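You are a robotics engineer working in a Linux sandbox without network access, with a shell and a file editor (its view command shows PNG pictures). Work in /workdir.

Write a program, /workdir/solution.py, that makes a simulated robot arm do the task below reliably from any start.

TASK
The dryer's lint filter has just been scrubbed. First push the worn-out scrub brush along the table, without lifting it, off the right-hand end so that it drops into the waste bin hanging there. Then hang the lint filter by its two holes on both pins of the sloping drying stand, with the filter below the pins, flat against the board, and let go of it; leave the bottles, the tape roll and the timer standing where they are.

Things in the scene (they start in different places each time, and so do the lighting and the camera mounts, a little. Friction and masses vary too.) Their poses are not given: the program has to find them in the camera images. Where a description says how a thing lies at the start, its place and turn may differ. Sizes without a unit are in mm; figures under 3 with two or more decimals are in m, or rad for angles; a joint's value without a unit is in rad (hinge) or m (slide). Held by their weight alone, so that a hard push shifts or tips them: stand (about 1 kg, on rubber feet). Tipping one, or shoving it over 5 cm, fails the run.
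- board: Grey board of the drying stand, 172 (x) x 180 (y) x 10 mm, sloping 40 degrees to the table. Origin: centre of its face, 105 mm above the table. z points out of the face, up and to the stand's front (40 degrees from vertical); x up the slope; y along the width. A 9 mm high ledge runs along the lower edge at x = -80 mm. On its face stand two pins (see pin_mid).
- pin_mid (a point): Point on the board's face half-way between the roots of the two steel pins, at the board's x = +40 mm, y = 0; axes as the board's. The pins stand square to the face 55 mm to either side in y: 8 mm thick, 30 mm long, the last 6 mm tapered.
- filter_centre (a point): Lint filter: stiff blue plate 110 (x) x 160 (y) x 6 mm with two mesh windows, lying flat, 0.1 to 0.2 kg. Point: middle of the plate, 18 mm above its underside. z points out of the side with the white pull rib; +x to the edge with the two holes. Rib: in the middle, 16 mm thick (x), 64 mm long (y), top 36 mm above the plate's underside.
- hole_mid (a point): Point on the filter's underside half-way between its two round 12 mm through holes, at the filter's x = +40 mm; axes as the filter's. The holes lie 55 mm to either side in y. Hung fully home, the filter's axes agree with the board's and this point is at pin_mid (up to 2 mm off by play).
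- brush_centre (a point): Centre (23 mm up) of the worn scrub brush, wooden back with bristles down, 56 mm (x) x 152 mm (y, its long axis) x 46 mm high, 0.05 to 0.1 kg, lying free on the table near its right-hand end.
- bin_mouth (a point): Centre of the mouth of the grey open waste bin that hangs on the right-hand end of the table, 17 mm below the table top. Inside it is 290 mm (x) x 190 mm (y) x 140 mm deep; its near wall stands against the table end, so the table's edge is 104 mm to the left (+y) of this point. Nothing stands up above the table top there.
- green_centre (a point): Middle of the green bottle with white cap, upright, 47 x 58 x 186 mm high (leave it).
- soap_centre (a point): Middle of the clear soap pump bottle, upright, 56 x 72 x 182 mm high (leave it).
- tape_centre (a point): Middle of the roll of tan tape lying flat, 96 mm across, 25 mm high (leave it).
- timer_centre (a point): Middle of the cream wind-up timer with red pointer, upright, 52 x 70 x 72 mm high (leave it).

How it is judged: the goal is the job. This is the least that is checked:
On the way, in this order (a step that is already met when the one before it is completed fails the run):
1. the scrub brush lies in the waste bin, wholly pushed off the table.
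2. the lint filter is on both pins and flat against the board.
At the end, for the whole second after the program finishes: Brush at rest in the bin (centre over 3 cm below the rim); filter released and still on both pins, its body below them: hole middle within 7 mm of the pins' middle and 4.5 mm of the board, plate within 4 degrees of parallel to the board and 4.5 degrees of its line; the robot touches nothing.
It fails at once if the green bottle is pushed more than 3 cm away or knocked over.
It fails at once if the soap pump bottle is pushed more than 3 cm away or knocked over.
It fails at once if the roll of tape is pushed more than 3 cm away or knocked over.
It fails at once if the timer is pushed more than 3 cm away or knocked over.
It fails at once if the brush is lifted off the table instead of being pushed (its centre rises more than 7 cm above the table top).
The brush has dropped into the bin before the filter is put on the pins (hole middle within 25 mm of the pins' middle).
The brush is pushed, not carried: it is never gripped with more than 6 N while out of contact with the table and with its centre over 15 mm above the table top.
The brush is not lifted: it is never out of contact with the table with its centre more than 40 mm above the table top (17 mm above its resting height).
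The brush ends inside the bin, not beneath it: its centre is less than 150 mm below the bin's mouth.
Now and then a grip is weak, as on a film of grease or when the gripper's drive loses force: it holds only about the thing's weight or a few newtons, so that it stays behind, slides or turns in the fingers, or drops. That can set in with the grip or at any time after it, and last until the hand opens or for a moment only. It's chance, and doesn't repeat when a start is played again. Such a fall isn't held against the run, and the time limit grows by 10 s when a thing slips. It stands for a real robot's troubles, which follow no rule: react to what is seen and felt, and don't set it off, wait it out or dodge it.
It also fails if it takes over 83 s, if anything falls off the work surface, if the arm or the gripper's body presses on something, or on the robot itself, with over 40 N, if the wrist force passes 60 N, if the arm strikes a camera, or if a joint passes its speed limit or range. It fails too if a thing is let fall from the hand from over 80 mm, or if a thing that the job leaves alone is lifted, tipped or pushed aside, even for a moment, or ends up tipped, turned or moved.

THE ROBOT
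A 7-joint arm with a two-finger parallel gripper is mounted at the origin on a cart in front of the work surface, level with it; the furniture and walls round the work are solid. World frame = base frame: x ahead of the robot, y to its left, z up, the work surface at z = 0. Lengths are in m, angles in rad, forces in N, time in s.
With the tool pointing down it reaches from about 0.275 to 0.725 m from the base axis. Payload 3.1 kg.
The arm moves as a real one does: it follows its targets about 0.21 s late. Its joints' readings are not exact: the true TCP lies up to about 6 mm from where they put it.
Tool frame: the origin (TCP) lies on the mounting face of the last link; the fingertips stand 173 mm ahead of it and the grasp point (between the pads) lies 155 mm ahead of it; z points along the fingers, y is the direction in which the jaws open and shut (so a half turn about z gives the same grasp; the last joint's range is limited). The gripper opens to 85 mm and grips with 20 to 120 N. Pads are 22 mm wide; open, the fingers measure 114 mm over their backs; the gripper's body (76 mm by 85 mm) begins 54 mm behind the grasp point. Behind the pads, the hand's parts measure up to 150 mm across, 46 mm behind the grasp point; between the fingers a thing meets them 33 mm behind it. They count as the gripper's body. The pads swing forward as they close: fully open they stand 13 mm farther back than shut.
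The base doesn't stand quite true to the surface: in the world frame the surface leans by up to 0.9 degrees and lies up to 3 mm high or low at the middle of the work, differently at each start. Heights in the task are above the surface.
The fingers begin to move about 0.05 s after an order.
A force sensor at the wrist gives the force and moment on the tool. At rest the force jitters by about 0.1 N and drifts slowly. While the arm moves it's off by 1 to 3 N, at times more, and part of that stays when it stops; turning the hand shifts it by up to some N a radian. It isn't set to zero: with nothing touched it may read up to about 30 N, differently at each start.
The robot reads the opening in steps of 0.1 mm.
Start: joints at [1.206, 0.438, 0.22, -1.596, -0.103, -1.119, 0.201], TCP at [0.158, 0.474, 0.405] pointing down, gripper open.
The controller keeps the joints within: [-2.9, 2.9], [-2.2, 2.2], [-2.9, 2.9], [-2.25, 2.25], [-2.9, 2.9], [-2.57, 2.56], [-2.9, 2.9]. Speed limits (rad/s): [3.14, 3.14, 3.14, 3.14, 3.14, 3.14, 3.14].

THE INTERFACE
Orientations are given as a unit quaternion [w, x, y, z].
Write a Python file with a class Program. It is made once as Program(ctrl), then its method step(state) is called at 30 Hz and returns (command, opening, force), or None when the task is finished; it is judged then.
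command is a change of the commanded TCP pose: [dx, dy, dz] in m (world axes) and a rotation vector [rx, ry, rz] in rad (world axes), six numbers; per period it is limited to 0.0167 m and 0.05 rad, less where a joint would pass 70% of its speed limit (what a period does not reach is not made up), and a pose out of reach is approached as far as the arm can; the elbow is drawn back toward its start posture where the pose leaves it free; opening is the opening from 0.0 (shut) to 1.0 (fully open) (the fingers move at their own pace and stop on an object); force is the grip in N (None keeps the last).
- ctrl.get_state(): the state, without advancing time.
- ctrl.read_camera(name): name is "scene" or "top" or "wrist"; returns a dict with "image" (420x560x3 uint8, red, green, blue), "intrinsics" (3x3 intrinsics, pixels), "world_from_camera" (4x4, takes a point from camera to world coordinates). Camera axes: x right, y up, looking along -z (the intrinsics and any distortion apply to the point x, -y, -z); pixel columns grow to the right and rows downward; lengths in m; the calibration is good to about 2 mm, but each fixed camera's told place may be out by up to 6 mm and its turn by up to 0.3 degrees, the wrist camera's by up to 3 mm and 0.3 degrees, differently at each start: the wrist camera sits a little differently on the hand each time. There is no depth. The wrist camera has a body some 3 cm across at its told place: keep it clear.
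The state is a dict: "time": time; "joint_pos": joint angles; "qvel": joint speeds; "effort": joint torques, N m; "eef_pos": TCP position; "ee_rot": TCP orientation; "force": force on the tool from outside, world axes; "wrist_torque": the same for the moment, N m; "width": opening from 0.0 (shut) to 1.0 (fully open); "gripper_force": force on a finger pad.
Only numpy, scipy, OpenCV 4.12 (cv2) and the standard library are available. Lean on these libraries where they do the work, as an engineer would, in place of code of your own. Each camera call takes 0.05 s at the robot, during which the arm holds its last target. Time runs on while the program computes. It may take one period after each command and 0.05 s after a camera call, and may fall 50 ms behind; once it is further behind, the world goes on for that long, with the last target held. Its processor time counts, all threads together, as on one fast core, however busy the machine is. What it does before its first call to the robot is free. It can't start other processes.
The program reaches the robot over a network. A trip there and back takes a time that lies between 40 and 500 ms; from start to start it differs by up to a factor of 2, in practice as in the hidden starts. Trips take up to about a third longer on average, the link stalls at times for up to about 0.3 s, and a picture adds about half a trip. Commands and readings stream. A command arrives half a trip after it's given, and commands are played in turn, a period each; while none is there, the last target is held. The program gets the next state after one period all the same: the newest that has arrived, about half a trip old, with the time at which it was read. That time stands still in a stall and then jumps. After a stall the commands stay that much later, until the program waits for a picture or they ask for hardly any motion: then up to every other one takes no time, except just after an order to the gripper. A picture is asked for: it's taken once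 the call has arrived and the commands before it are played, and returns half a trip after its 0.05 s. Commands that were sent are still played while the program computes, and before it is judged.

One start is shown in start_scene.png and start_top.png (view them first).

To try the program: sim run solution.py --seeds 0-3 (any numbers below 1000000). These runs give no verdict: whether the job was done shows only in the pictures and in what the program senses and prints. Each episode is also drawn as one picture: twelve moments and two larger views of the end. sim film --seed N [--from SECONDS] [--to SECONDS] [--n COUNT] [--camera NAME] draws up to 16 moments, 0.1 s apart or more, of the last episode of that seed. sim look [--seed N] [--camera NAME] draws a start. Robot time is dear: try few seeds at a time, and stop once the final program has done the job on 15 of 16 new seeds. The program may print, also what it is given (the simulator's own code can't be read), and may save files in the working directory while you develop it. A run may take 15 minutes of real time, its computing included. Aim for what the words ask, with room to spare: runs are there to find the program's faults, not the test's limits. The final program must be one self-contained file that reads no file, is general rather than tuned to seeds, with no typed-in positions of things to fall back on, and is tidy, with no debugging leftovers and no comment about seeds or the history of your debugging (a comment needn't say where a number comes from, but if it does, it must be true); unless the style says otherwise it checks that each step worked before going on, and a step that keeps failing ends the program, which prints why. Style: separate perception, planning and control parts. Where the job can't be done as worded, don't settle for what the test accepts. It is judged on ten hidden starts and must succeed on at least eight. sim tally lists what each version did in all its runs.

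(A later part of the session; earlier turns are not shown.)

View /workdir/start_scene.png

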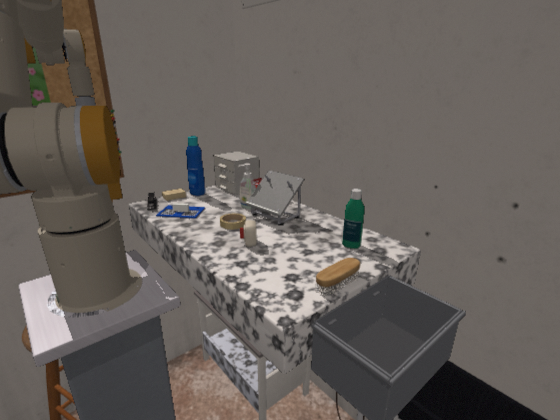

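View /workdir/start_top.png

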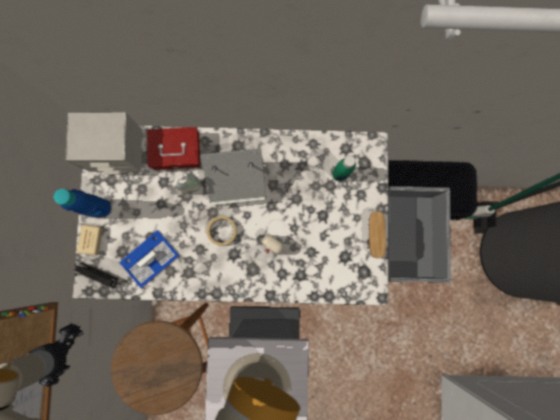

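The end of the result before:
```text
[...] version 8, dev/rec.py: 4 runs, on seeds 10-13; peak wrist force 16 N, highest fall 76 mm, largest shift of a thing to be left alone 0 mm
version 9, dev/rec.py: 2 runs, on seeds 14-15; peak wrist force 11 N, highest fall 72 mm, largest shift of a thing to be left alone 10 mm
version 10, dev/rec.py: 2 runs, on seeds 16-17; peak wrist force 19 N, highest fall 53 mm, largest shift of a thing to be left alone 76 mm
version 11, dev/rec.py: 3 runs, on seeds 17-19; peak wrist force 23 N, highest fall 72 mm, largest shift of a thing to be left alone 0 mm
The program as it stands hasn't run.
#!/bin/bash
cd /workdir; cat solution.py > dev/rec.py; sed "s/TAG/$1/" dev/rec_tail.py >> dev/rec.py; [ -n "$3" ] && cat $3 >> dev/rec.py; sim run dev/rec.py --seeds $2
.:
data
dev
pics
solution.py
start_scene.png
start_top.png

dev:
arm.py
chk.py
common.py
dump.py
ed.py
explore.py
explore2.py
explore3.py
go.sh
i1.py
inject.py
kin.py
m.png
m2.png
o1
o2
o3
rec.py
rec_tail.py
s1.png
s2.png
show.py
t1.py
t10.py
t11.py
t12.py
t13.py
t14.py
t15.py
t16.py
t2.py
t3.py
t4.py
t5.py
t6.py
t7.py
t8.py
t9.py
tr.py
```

```bash
cd /workdir && sed -n 855,875p solution.py; echo ......; sed -n 1200,1300p solution.py; cat dev/inject.py dev/rec_tail.py dev/chk.py; ls -la data pics | tail -80
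```

```bash
cd /workdir && sim --help; sim tally --help; sim film --help
```

```text
    load = np.vstack([hand_points(RIB_THICKNESS), apply(held, plate)])
    lowest = apply(start, load)[:, 2].min()
    for standoff in np.arange(0.06, 0.17, 0.02):
        goal = hang_pose(board, held, standoff, -0.045 * side)
        if obstacles.swept_clearance([goal], load) > 0.016:
            break
    above = hang_pose(board, held, standoff + 0.04, -0.045 * side)
    for height, detour in product(np.arange(0.06, TRAVEL_HEIGHT + 0.02, 0.02), (0.0, 0.04, 0.08)):
        raised = shift(z=max(0.0, height - lowest)) @ start
        way = [raised, above]
        if detour:
            way.insert(1, shift(x=-detour) @ blend(raised, above, [0.3])[0])
        path = [pose for a, b in zip(way, way[1:]) for pose in blend(a, b, np.linspace(0.1, 1, 15))]
        if obstacles.swept_clearance(path, load) > 0.026 and all(map(has_elbow_room, way[1:-1])):
            return way + [goal]
    return [raised, shift(z=max(0.0, TRAVEL_HEIGHT - apply(above, load)[:, 2].min())) @ above, goal]


# --------------------------------------------------------------------------------------------
# Control
# --------------------------------------------------------------------------------------------
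......
            yield from arm.set_jaws(0.0)
            view = arm.look()
            self.mount = relative(arm.pose, view.pose)
            if self.see_held(view) and arm.grips(RIB_THICKNESS):
                break
            self.say("the grip is weak or askew; letting go")
            yield from arm.set_jaws(PICK_OPENING)
        else:
            raise Retry("the fingers did not close firmly on the rib")
        arm.holding, gripped = True, self.held
        yield from arm.go(shift(*0.04 * self.plate[:3, 2]) @ hand, 0.12, tolerance=0.005)
        firm = self.see_held(arm.look()) and arm.grips(RIB_THICKNESS)
        if not firm or np.greater(difference(gripped, self.held), (0.004, 0.08)).any():
            yield from self.put_down(hand)
            raise Retry("the filter slipped in the fingers as it was lifted")
        return hand

    def carry_filter(self, hand):
        """Take the filter onto the pins; if that fails, take it back to where the hand gripped it."""
        way = [self.arm.target] + plan_carry(self.arm.target, self.board, self.held, self.side, self.obstacles)
        try:
            for pose in way[1:-1]:
                yield from self.arm.move(pose, 0.24)
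            yield from self.put_on_pins(way[-1])
        except Retry:
            if self.arm.holding:
                yield from self.arm.wait(0.3)
                for pose in way[::-1]:
                    yield from self.arm.move(pose, 0.2)
                yield from self.put_down(hand)
            raise

    def see_held(self, view):
        """Update the filter's pose in the tool frame; False if it has moved too far to be followed."""
        hand = view.pose @ np.linalg.inv(self.mount)
        plate = track_filter(view, hand @ self.held)
        if plate is not None:
            self.held, self.plate = relative(hand, plate), plate
        return plate is not None

    def put_down(self, hand):
        """Lower the filter toward the pose it was gripped in until it rests, and let go."""
        yield from self.arm.settle()
        yield from self.arm.feel_to(hand, 0.03, force_limit=5)
        self.plate = hand @ np.linalg.inv(hand_on_rib(self.side))
        yield from self.arm.set_jaws(PICK_OPENING)

    def sight_pins(self, hand, sightings):
        """Measure the filter and the board in one picture, so that the camera's errors cancel."""
        yield from self.arm.go(hand, 0.1, tolerance=0.0025)
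        view = self.arm.look()
        if not self.see_held(view):
            raise Retry("the filter has turned in the fingers")
        sightings.append((view, self.plate))
        # Turning the hand round reverses the camera's mounting error, and with it the board's.
        board = refine_board(sightings, self.board, CLOSE_SLACK) if self.side == self.board_side else None
        if board is None:
            board = refine_board(sightings, self.board, WIDE_SLACK)
        if board is None:
            raise Retry("the board's edges are not where they were")
        self.board = board

    def put_on_pins(self, side_view):
        """Line the holes up with the pins and slide them down until the board is felt."""
        arm = self.arm

        def at(standoff):
            return hang_pose(self.board, self.held, standoff)

        for _ in range(3):
            sightings = []
            yield from self.sight_pins(side_view, sightings)
            yield from self.sight_pins(at(PIN_LENGTH + 0.012), sightings)
            yield from arm.go(at(PIN_LENGTH + 0.006), 0.05, tolerance=0.0012)
            holes = apply(self.held, (HOLE_X, 0, FILTER_THICKNESS / 2))
            if (yield from arm.follow(arm.path_to(at(0.003), 0.018, holes), force_limit=6)):
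                yield from arm.feel_to(at(-0.004), 0.005, force_limit=3)
            if not self.see_held(arm.look()) or is_on_pins(self.board, self.plate):
                return
            self.say("the holes did not go onto the pins; lining up again")
            yield from arm.move(shift(*0.035 * self.board[:3, 2]) @ arm.target, 0.06)
        raise Retry("the holes keep missing the pins")

    def check_hanging(self):
        """Look at the released filter from in front of the board; True if it hangs flat on both pins."""
        yield from self.arm.go(board_view(self.board, self.side), 0.2)
        view = self.arm.look()
        plate = find_filter(view)
        if plate is None:
            self.plate = self.board
            return False
        self.plate = plate
        board = refine_board([(view, plate)], self.board, WIDE_SLACK)
        if board is not None:
            self.board, self.board_side = board, self.side
        offset, height, tilt = seating(self.board, plate)
        self.say(f"the holes are {1000 * offset:.1f} mm off the pins and {1000 * height:.1f} mm above the board; "
                 f"the plate is {np.degrees(tilt):.1f} degrees off parallel")
        return offset < 0.005 and abs(height) < 0.004 and tilt < np.radians(3.5)

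_Rec=Program
class Program(_Rec):
    """opens the jaws once, for a moment, at a chosen phase"""
    def __init__(s,c):
        super().__init__(c); s.fired=None; s.mode=None
    def step(s,st):
        r=super().step(st)
        if r is None: return r
        if s.fired is None and s.arm.holding:
            if s.mode is None: s.mode=MODES[int(s.board[1,3]*1000+500)%len(MODES)] if len(MODES)>1 else MODES[0]; s.t0=st['time']; print('mode',s.mode)
            P=s.arm.pose@s.held; L=relative(s.board,P)
            if {'mid':lambda:P[1,3]<s.board[1,3]+.15,'early':lambda:st['time']-s.t0>2.3,'side':lambda:L[2,3]<.075 and abs(L[1,3])<.06,'over':lambda:L[2,3]<.05 and abs(L[1,3])<.006}[s.mode]():
                s.fired=st['time']; print('inject',s.fired,P[:3,3])
        if s.fired is not None and st['time']<s.fired+.35: r=(r[0],0.27,r[2])
        return r


import pickle as _pk, time as _tm
_Base=Program
class _Ctrl:
    def __init__(s,c,o): s.c=c; s.o=o
    def get_state(s): return s.c.get_state()
    def read_camera(s,n):
        r=s.c.read_camera(n); s.o.pics.append(dict(r,name=n,st=s.o.arm.state)); return r
class Program(_Base):
    def __init__(s,ctrl):
        s.pics=[];s.log=[];s.msgs=[]; s.raw=ctrl
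        super().__init__(_Ctrl(ctrl,s))
    def say(s,t): s.msgs.append((s.arm.state['time'],t)); super().say(t)
    def step(s,st):
        try: r=super().step(st)
        except Exception:
            import traceback; print(traceback.format_exc()); r=None
        s.log.append((st,s.arm.target.copy(),s.arm.opening))
        if r is None: s.end=[s.raw.read_camera(n) for n in ('top',)]
        if r is None or st['time']>82 and len(s.log)%30==0:
            if not hasattr(s,'fn'): s.fn=f'/workdir/data/TAG_{int(_tm.time()*1000)%10**9}.pkl'; print(s.fn)
            _pk.dump({'log':s.log,'pics':s.pics,'msgs':s.msgs,'board':s.board,'mouth':s.mouth,'end':getattr(s,'end',None)},open(s.fn,'wb'))
        return r
from t7 import *
import glob,os
ims=[]
for fn in sorted(glob.glob('/workdir/data/'+sys.argv[1])):
    d=pickle.load(open(fn,'rb'));L=[l[0] for l in d['log']];t=np.array([s['time'] for s in L]);Q=np.array([s['joint_pos'] for s in L]);W=np.abs([s['qvel'] for s in L]);F=np.array([s['force'] for s in L]);F=np.linalg.norm(F-F[0],axis=1)
    tb=[m[0] for m in d['msgs'] if 'in the bin' in m[1]][:1]or[99]
    i=np.unravel_index(W.argmax(),W.shape)
    print(os.path.basename(fn),'T %.0f'%t[-1],'q4 %.2f@%.0f'%(Q[:,3].min(),t[Q[:,3].argmin()]),'q7 %.2f %.2f'%(Q[:,6].min(),Q[:,6].max()),'v %.2f j%d@%.0f'%(W.max()/3.14,i[1]+1,t[i[0]]),'F %.1f@%.1f'%(F.max(),t[F.argmax()]),'Fpush %.1f'%F[t<tb[0]].max())
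    if d.get('end'):
        a,b=d['pics'][0]['image'],d['end'][0]['image'];g=lambda x:cv2.cvtColor(x,cv2.COLOR_RGB2GRAY)
        o=np.dstack([g(a),g(b),g(b)]);ims.append(cv2.resize(np.hstack([o[110:320,60:470],b[110:320,60:470]]),None,fx=1.2,fy=1.2,interpolation=cv2.INTER_CUBIC))
grid(ims,2)
-rw-r--r-- 1 agent agent  2118600 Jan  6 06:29 d0_16973542.pkl
-rw-r--r-- 1 agent agent  2118600 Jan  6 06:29 d0_16974045.pkl
-rw-r--r-- 1 agent agent  2118600 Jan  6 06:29 d0_16974134.pkl
-rw-r--r-- 1 agent agent  2118600 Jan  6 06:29 d0_16974236.pkl
-rw-r--r-- 1 agent agent  2118600 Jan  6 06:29 d0_16981074.pkl
-rw-r--r-- 1 agent agent  2118600 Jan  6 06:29 d0_16983271.pkl
-rw-r--r-- 1 agent agent  2118600 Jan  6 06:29 d0_16983551.pkl
-rw-r--r-- 1 agent agent  2118600 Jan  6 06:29 d0_16984515.pkl
-rw-r--r-- 1 agent agent  2118600 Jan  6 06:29 d0_16990695.pkl
-rw-r--r-- 1 agent agent  2118600 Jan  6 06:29 d0_16992274.pkl
-rw-r--r-- 1 agent agent  2118600 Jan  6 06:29 d0_16992277.pkl
-rw-r--r-- 1 agent agent  2118600 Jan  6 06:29 d0_16993256.pkl
-rw-r--r-- 1 agent agent  5128296 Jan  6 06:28 e1_216888182.pkl
-rw-r--r-- 1 agent agent  5128296 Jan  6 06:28 e1_216890746.pkl
-rw-r--r-- 1 agent agent 11051534 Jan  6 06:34 e2_217243973.pkl
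-rw-r--r-- 1 agent agent  4336929 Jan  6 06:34 e2_217277317.pkl
-rw-r--r-- 1 agent agent  4336929 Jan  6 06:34 e2_217278588.pkl
-rw-r--r-- 1 agent agent  4336929 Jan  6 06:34 e2_217281415.pkl
-rw-r--r-- 1 agent agent  4336929 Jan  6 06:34 e2_217286123.pkl
-rw-r--r-- 1 agent agent 10807904 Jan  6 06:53 r1_218394638.pkl
-rw-r--r-- 1 agent agent 11711709 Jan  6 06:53 r1_218416682.pkl
-rw-r--r-- 1 agent agent  5829434 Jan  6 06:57 r2_218636932.pkl
-rw-r--r-- 1 agent agent 11556080 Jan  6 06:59 r2_218745130.pkl
-rw-r--r-- 1 agent agent 12286044 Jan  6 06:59 r2_218790341.pkl
-rw-r--r-- 1 agent agent 13162385 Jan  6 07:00 r2_218811463.pkl
-rw-r--r-- 1 agent agent 10640308 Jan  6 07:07 r3_219244348.pkl
-rw-r--r-- 1 agent agent 10699452 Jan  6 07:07 r3_219253518.pkl
-rw-r--r-- 1 agent agent 11549744 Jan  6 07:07 r3_219258808.pkl
-rw-r--r-- 1 agent agent 10724796 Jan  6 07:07 r3_219259757.pkl
-rw-r--r-- 1 agent agent 14586955 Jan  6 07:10 r4_219439915.pkl
-rw-r--r-- 1 agent agent 13769054 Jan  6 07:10 r4_219450218.pkl
-rw-r--r-- 1 agent agent 15424360 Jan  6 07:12 r4_219543352.pkl
-rw-r--r-- 1 agent agent 16606774 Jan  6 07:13 r4_219589873.pkl
-rw-r--r-- 1 agent agent 13011700 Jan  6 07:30 r5_220627068.pkl
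-rw-r--r-- 1 agent agent 12186687 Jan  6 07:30 r5_220635590.pkl
-rw-r--r-- 1 agent agent 13037683 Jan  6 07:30 r5_220646895.pkl

pics:
total 27992
drwxr-xr-x 2 agent agent    4096 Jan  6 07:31 .
drwxr-xr-x 5 agent agent    4096 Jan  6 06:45 ..
-rw-r--r-- 1 agent agent  895313 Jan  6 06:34 film_21_3.png
-rw-r--r-- 1 agent agent  997076 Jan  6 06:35 film_25_10.png
-rw-r--r-- 1 agent agent  970136 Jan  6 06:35 film_25_11.png
-rw-r--r-- 1 agent agent  956265 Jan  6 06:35 film_25_12.png
-rw-r--r-- 1 agent agent  960599 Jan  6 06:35 film_25_9.png
-rw-r--r-- 1 agent agent  958226 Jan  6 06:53 film_27_2.png
-rw-r--r-- 1 agent agent  879310 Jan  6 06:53 film_27_3.png
-rw-r--r-- 1 agent agent  974523 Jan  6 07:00 film_31_10.png
-rw-r--r-- 1 agent agent  944293 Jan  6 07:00 film_31_7.png
-rw-r--r-- 1 agent agent 1004544 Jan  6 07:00 film_31_8.png
-rw-r--r-- 1 agent agent  978259 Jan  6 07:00 film_31_9.png
-rw-r--r-- 1 agent agent  956479 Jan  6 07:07 film_35_10.png
-rw-r--r-- 1 agent agent  957183 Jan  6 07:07 film_35_11.png
-rw-r--r-- 1 agent agent  911062 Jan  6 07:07 film_35_12.png
-rw-r--r-- 1 agent agent  943979 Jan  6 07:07 film_35_13.png
-rw-r--r-- 1 agent agent  959733 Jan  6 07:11 film_37_14.png
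-rw-r--r-- 1 agent agent 1009741 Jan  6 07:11 film_37_15.png
-rw-r--r-- 1 agent agent  952671 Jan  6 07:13 film_39_16.png
-rw-r--r-- 1 agent agent  995292 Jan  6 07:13 film_39_17.png
-rw-r--r-- 1 agent agent  980690 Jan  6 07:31 film_42_17.png
-rw-r--r-- 1 agent agent  931425 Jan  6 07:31 film_42_18.png
-rw-r--r-- 1 agent agent  987497 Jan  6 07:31 film_42_19.png
-rw-r--r-- 1 agent agent  889973 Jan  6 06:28 film_4_2.png
-rw-r--r-- 1 agent agent  872112 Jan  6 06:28 film_4_3.png
-rw-r--r-- 1 agent agent  307431 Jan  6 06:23 look_1.png
-rw-r--r-- 1 agent agent  315088 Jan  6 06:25 look_10.png
-rw-r--r-- 1 agent agent  307732 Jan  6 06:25 look_11.png
-rw-r--r-- 1 agent agent  312891 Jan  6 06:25 look_12.png
-rw-r--r-- 1 agent agent  316360 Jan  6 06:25 look_13.png
-rw-r--r-- 1 agent agent  306943 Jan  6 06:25 look_14.png
-rw-r--r-- 1 agent agent  336640 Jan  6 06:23 look_2.png
-rw-r--r-- 1 agent agent  318892 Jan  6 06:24 look_3.png
-rw-r--r-- 1 agent agent  312375 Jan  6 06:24 look_4.png
-rw-r--r-- 1 agent agent  312691 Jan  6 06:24 look_5.png
-rw-r--r-- 1 agent agent  315690 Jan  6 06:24 look_6.png
-rw-r--r-- 1 agent agent  304964 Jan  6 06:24 look_7.png
-rw-r--r-- 1 agent agent  316974 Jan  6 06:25 look_8.png
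-rw-r--r-- 1 agent agent  315232 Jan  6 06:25 look_9.png
-rw-r--r-- 1 agent agent 1313527 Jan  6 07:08 part_0_10.png
```

```text
usage: sim [-h] {run,look,film,tally} ...

positional arguments:
  {run,look,film,tally}

options:
  -h, --help            show this help message and exit
usage: sim tally [-h] [program]

positional arguments:
  program

options:
  -h, --help  show this help message and exit
usage: sim film [-h] [--seed SEED] [--from START] [--to STOP] [--n N]
                [--camera CAMERA]

options:
  -h, --help       show this help message and exit
  --seed SEED
  --from START
  --to STOP
  --n N
  --camera CAMERA
```

```bash
cd /workdir/dev && export OMP_NUM_THREADS=1 OPENBLAS_NUM_THREADS=1; python3 chk.py 'r4_*'; python3 -c "
import pickle,glob
for f in sorted(glob.glob('../data/r[245]_*')):
    d=pickle.load(open(f,'rb')); print(f)
    for m in d['msgs']: print('  ',round(m[0],1),m[1])
"
```

View /workdir/dev/m.png

View /workdir/pics/film_39_16.png

```text
r4_219439915.pkl T 60 q4 -2.20@38 q7 -1.71 2.71 v 0.68 j6@38 F 10.9@47.8 Fpush 3.3
r4_219450218.pkl T 56 q4 -2.18@46 q7 -1.07 2.50 v 0.51 j7@34 F 8.8@53.1 Fpush 3.8
r4_219543352.pkl T 35 q4 -1.70@30 q7 -0.69 1.37 v 0.51 j7@27 F 4.1@10.0 Fpush 4.1
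r4_219589873.pkl T 56 q4 -2.01@47 q7 -1.55 2.21 v 0.62 j7@38 F 20.7@43.4 Fpush 3.9
../data/r2_218636932.pkl
   9.3 push the brush into the bin: no stroke clears the things round the brush
   10.2 push the brush into the bin: no stroke clears the things round the brush
   11.0 push the brush into the bin: no stroke clears the things round the brush
   11.0 stopped: could not push the brush into the bin in 3 tries
../data/r2_218745130.pkl
   28.0 the brush is in the bin
   49.3 the holes are 2.3 mm off the pins and 2.8 mm above the board; the plate is 0.6 degrees off parallel
   49.3 done: the brush is in the bin and the filter hangs on both pins
../data/r2_218790341.pkl
   20.3 the brush is in the bin
   28.5 hang the filter: the filter slid out of the fingers
   51.2 the holes are 2.1 mm off the pins and 2.2 mm above the board; the plate is 1.3 degrees off parallel
   51.2 done: the brush is in the bin and the filter hangs on both pins
../data/r2_218811463.pkl
   30.7 the brush is in the bin
   38.4 hang the filter: the filter slid out of the fingers
   60.1 the holes are 2.2 mm off the pins and -6.8 mm above the board; the plate is 1.1 degrees off parallel
   60.1 done: the brush is in the bin and the filter hangs on both pins
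../data/r4_219439915.pkl
   26.1 the brush is in the bin
   37.1 hang the filter: the filter slid out of the fingers
   60.1 the holes are 3.5 mm off the pins and -14.0 mm above the board; the plate is 1.4 degrees off parallel
   60.1 done: the brush is in the bin and the filter hangs on both pins
../data/r4_219450218.pkl
   21.0 the brush is in the bin
   32.4 hang the filter: the filter slid out of the fingers
   56.1 the holes are 2.3 mm off the pins and 0.5 mm above the board; the plate is 1.4 degrees off parallel
   56.1 done: the brush is in the bin and the filter hangs on both pins
../data/r4_219543352.pkl
   16.1 push the brush into the bin: no stroke clears the things round the brush
   25.5 push the brush into the bin: no stroke clears the things round the brush
   34.8 push the brush into the bin: no stroke clears the things round the brush
   34.8 stopped: could not push the brush into the bin in 3 tries
../data/r4_219589873.pkl
   19.4 the brush is in the bin
   32.9 hang the filter: the filter slid out of the fingers
   55.9 the holes are 2.8 mm off the pins and 3.5 mm above the board; the plate is 0.8 degrees off parallel
   55.9 done: the brush is in the bin and the filter hangs on both pins
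../data/r5_220627068.pkl
   27.8 the brush is in the bin
   45.7 hang the filter: the filter slid out of the fingers
   53.3 the holes are 2.5 mm off the pins and -0.5 mm above the board; the plate is 0.5 degrees off parallel
   53.3 done: the brush is in the bin and the filter hangs on both pins
../data/r5_220635590.pkl
   19.7 the brush is in the bin
   47.5 the holes are 1.9 mm off the pins and -0.2 mm above the board; the plate is 0.6 degrees off parallel
   47.5 done: the brush is in the bin and the filter hangs on both pins
../data/r5_220646895.pkl
   29.2 the brush is in the bin
   54.2 the holes are 2.1 mm off the pins and -0.0 mm above the board; the plate is 0.2 degrees off parallel
   54.2 done: the brush is in the bin and the filter hangs on both pins
```

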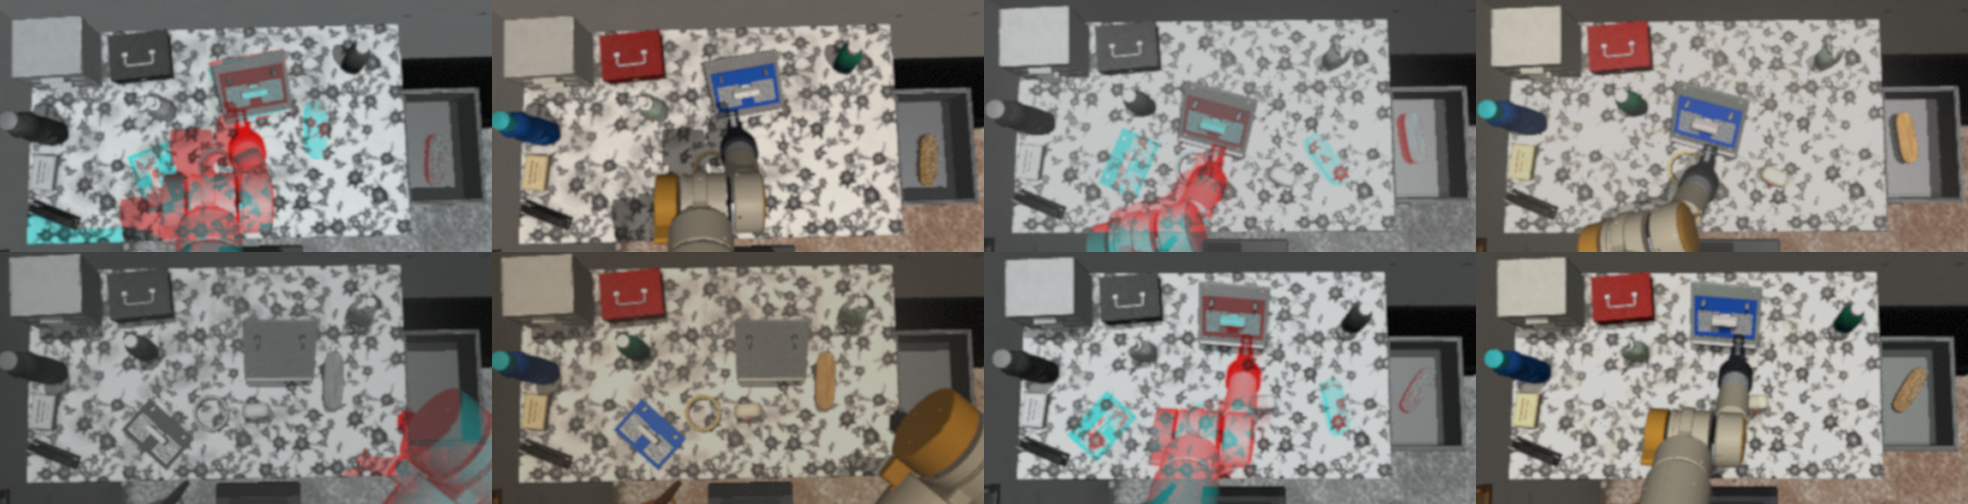

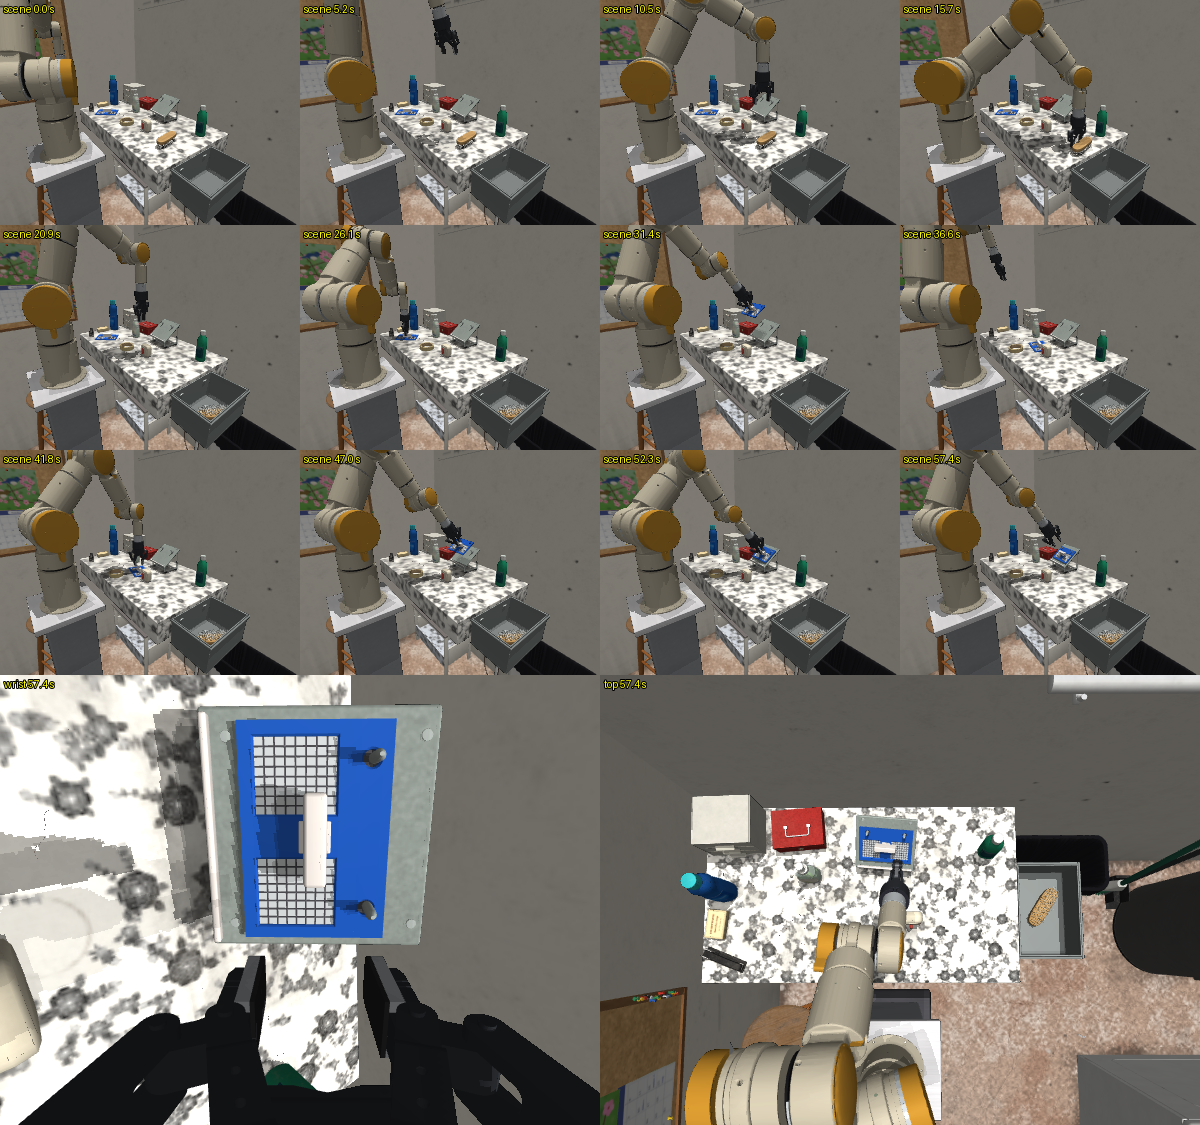

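```bash
cd /workdir && sim film --seed 16 --from 31 --to 46 --n 16 --camera scene; sim film --seed 16 --from 32 --to 34.5 --n 16 --camera scene; cat dev/show.py
```

```text
picture: /workdir/pics/part_1_16.png
picture: /workdir/pics/part_2_16.png
from t7 import *
d=load(sys.argv[1])[0];ims=[]
for p in d['pics'][int(sys.argv[2]):]:
    im=p['image'].copy();cv2.putText(im,'%.1f'%p['st']['time'],(5,20),0,.6,(255,255,0),2);ims.append(im)
grid(ims,4)
```

View /workdir/pics/part_1_16.png

```bash
cd /workdir/dev && python3 show.py 'r4_219589873*' 7; cat t7.py
```

View /workdir/dev/m.png

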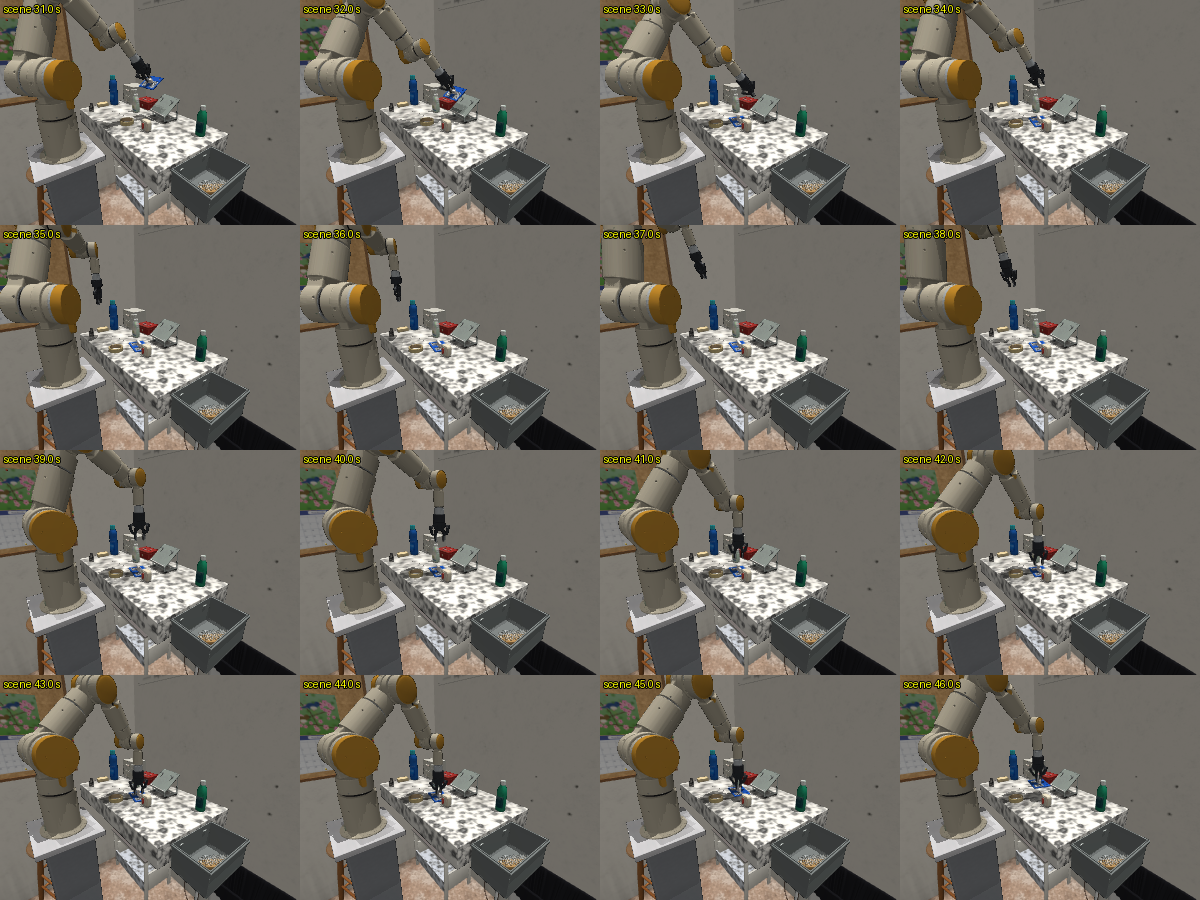

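```text
import sys,time; sys.path.insert(0,'/workdir')
from common import *; from solution import *
def draw(im,view,edges,pose,k=1):
    eye=apply(np.linalg.inv(pose),view.centre)
    for e in edges:
        for u in view.project(apply(pose,e.silhouette(eye))): cv2.circle(im,tuple(np.int32(((u+.5)*k-.5)*16)),12,(255,0,0),-1,cv2.LINE_AA,4)
def ortho(v,pose,h=(.1,.1),z=0,s=.00025):
    x,y=np.meshgrid(np.arange(-h[0],h[0],s),-np.arange(-h[1],h[1],s));im=sample(v.image,v.project(apply(pose,np.dstack([x,y,0*x+z])))).astype(np.uint8)
    for a in np.arange(-.09,.091,.01):
        for b in np.arange(-.09,.091,.01): cv2.circle(im,(int(round((a+h[0])/s)),int(round((b+h[1])/s))),2 if abs(a)<1e-4 or abs(b)<1e-4 else 1,(255,0,0),-1)
    return im
if __name__=='__main__':
  ims=[]
  for d in load('d0_*'):
    v=View(d['top']);m=find_bin(v);b=find_brush(v,m[1]+.104);f=spot_filter(v);print(m,b,f)
    im=d['top']['image'].copy();im=cv2.resize(im,None,fx=2,fy=2,interpolation=cv2.INTER_CUBIC)
    cv2.polylines(im,[np.int32(2*v.project(m+rectangle(*BIN_HALF))+1)],True,(255,0,0));
    if b is not None: cv2.polylines(im,[np.int32(2*v.project(apply(shift(*b[:2],.036)@turn(z=b[2]),rectangle(.076,.028)))+1)],True,(255,0,0))
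    ims.append(im[320:620,580:940])
  grid(ims,6)
  ims=[]
  for d in load('e2_*'):
    V=[View(p,.085) for p in d['pics'][2:6]]
    t=time.process_time();f=find_filter(V[0]);f2=find_filter(V[1]);t1=time.process_time();c=np.vstack([stereo_cloud(*V[:2]),stereo_cloud(*V[2:])]);t2=time.process_time();B=find_board(c,V+[View(d['pics'][0])]);t3=time.process_time()
    print(t1-t,t2-t1,t3-t2,[None if x is None else (x[:3,3],np.degrees(rotvec_of(x))) for x in (f,f2,B)])
    if len(d['pics'])>6:
        W=[View(d['pics'][i],.017) for i in (7,8)]
        B2=refine_board([(w,shift(0,0,-5)) for w in W],B);print(relative(B,B2))
        ims+=[ortho(W[0],B2),ortho(W[1],B2)]
  v=View(load('e1_*')[1]['pics'][2],.085);f=find_filter(v);print(f);ims+=[ortho(v,f,z=.006)]
  v=View(load('e2_*')[2]['pics'][4],.085);b=find_brush(v,-.4);ims+=[ortho(v,shift(*b[:2],.036)@turn(z=b[2]))]
  grid(ims,2,'m2.png')
```

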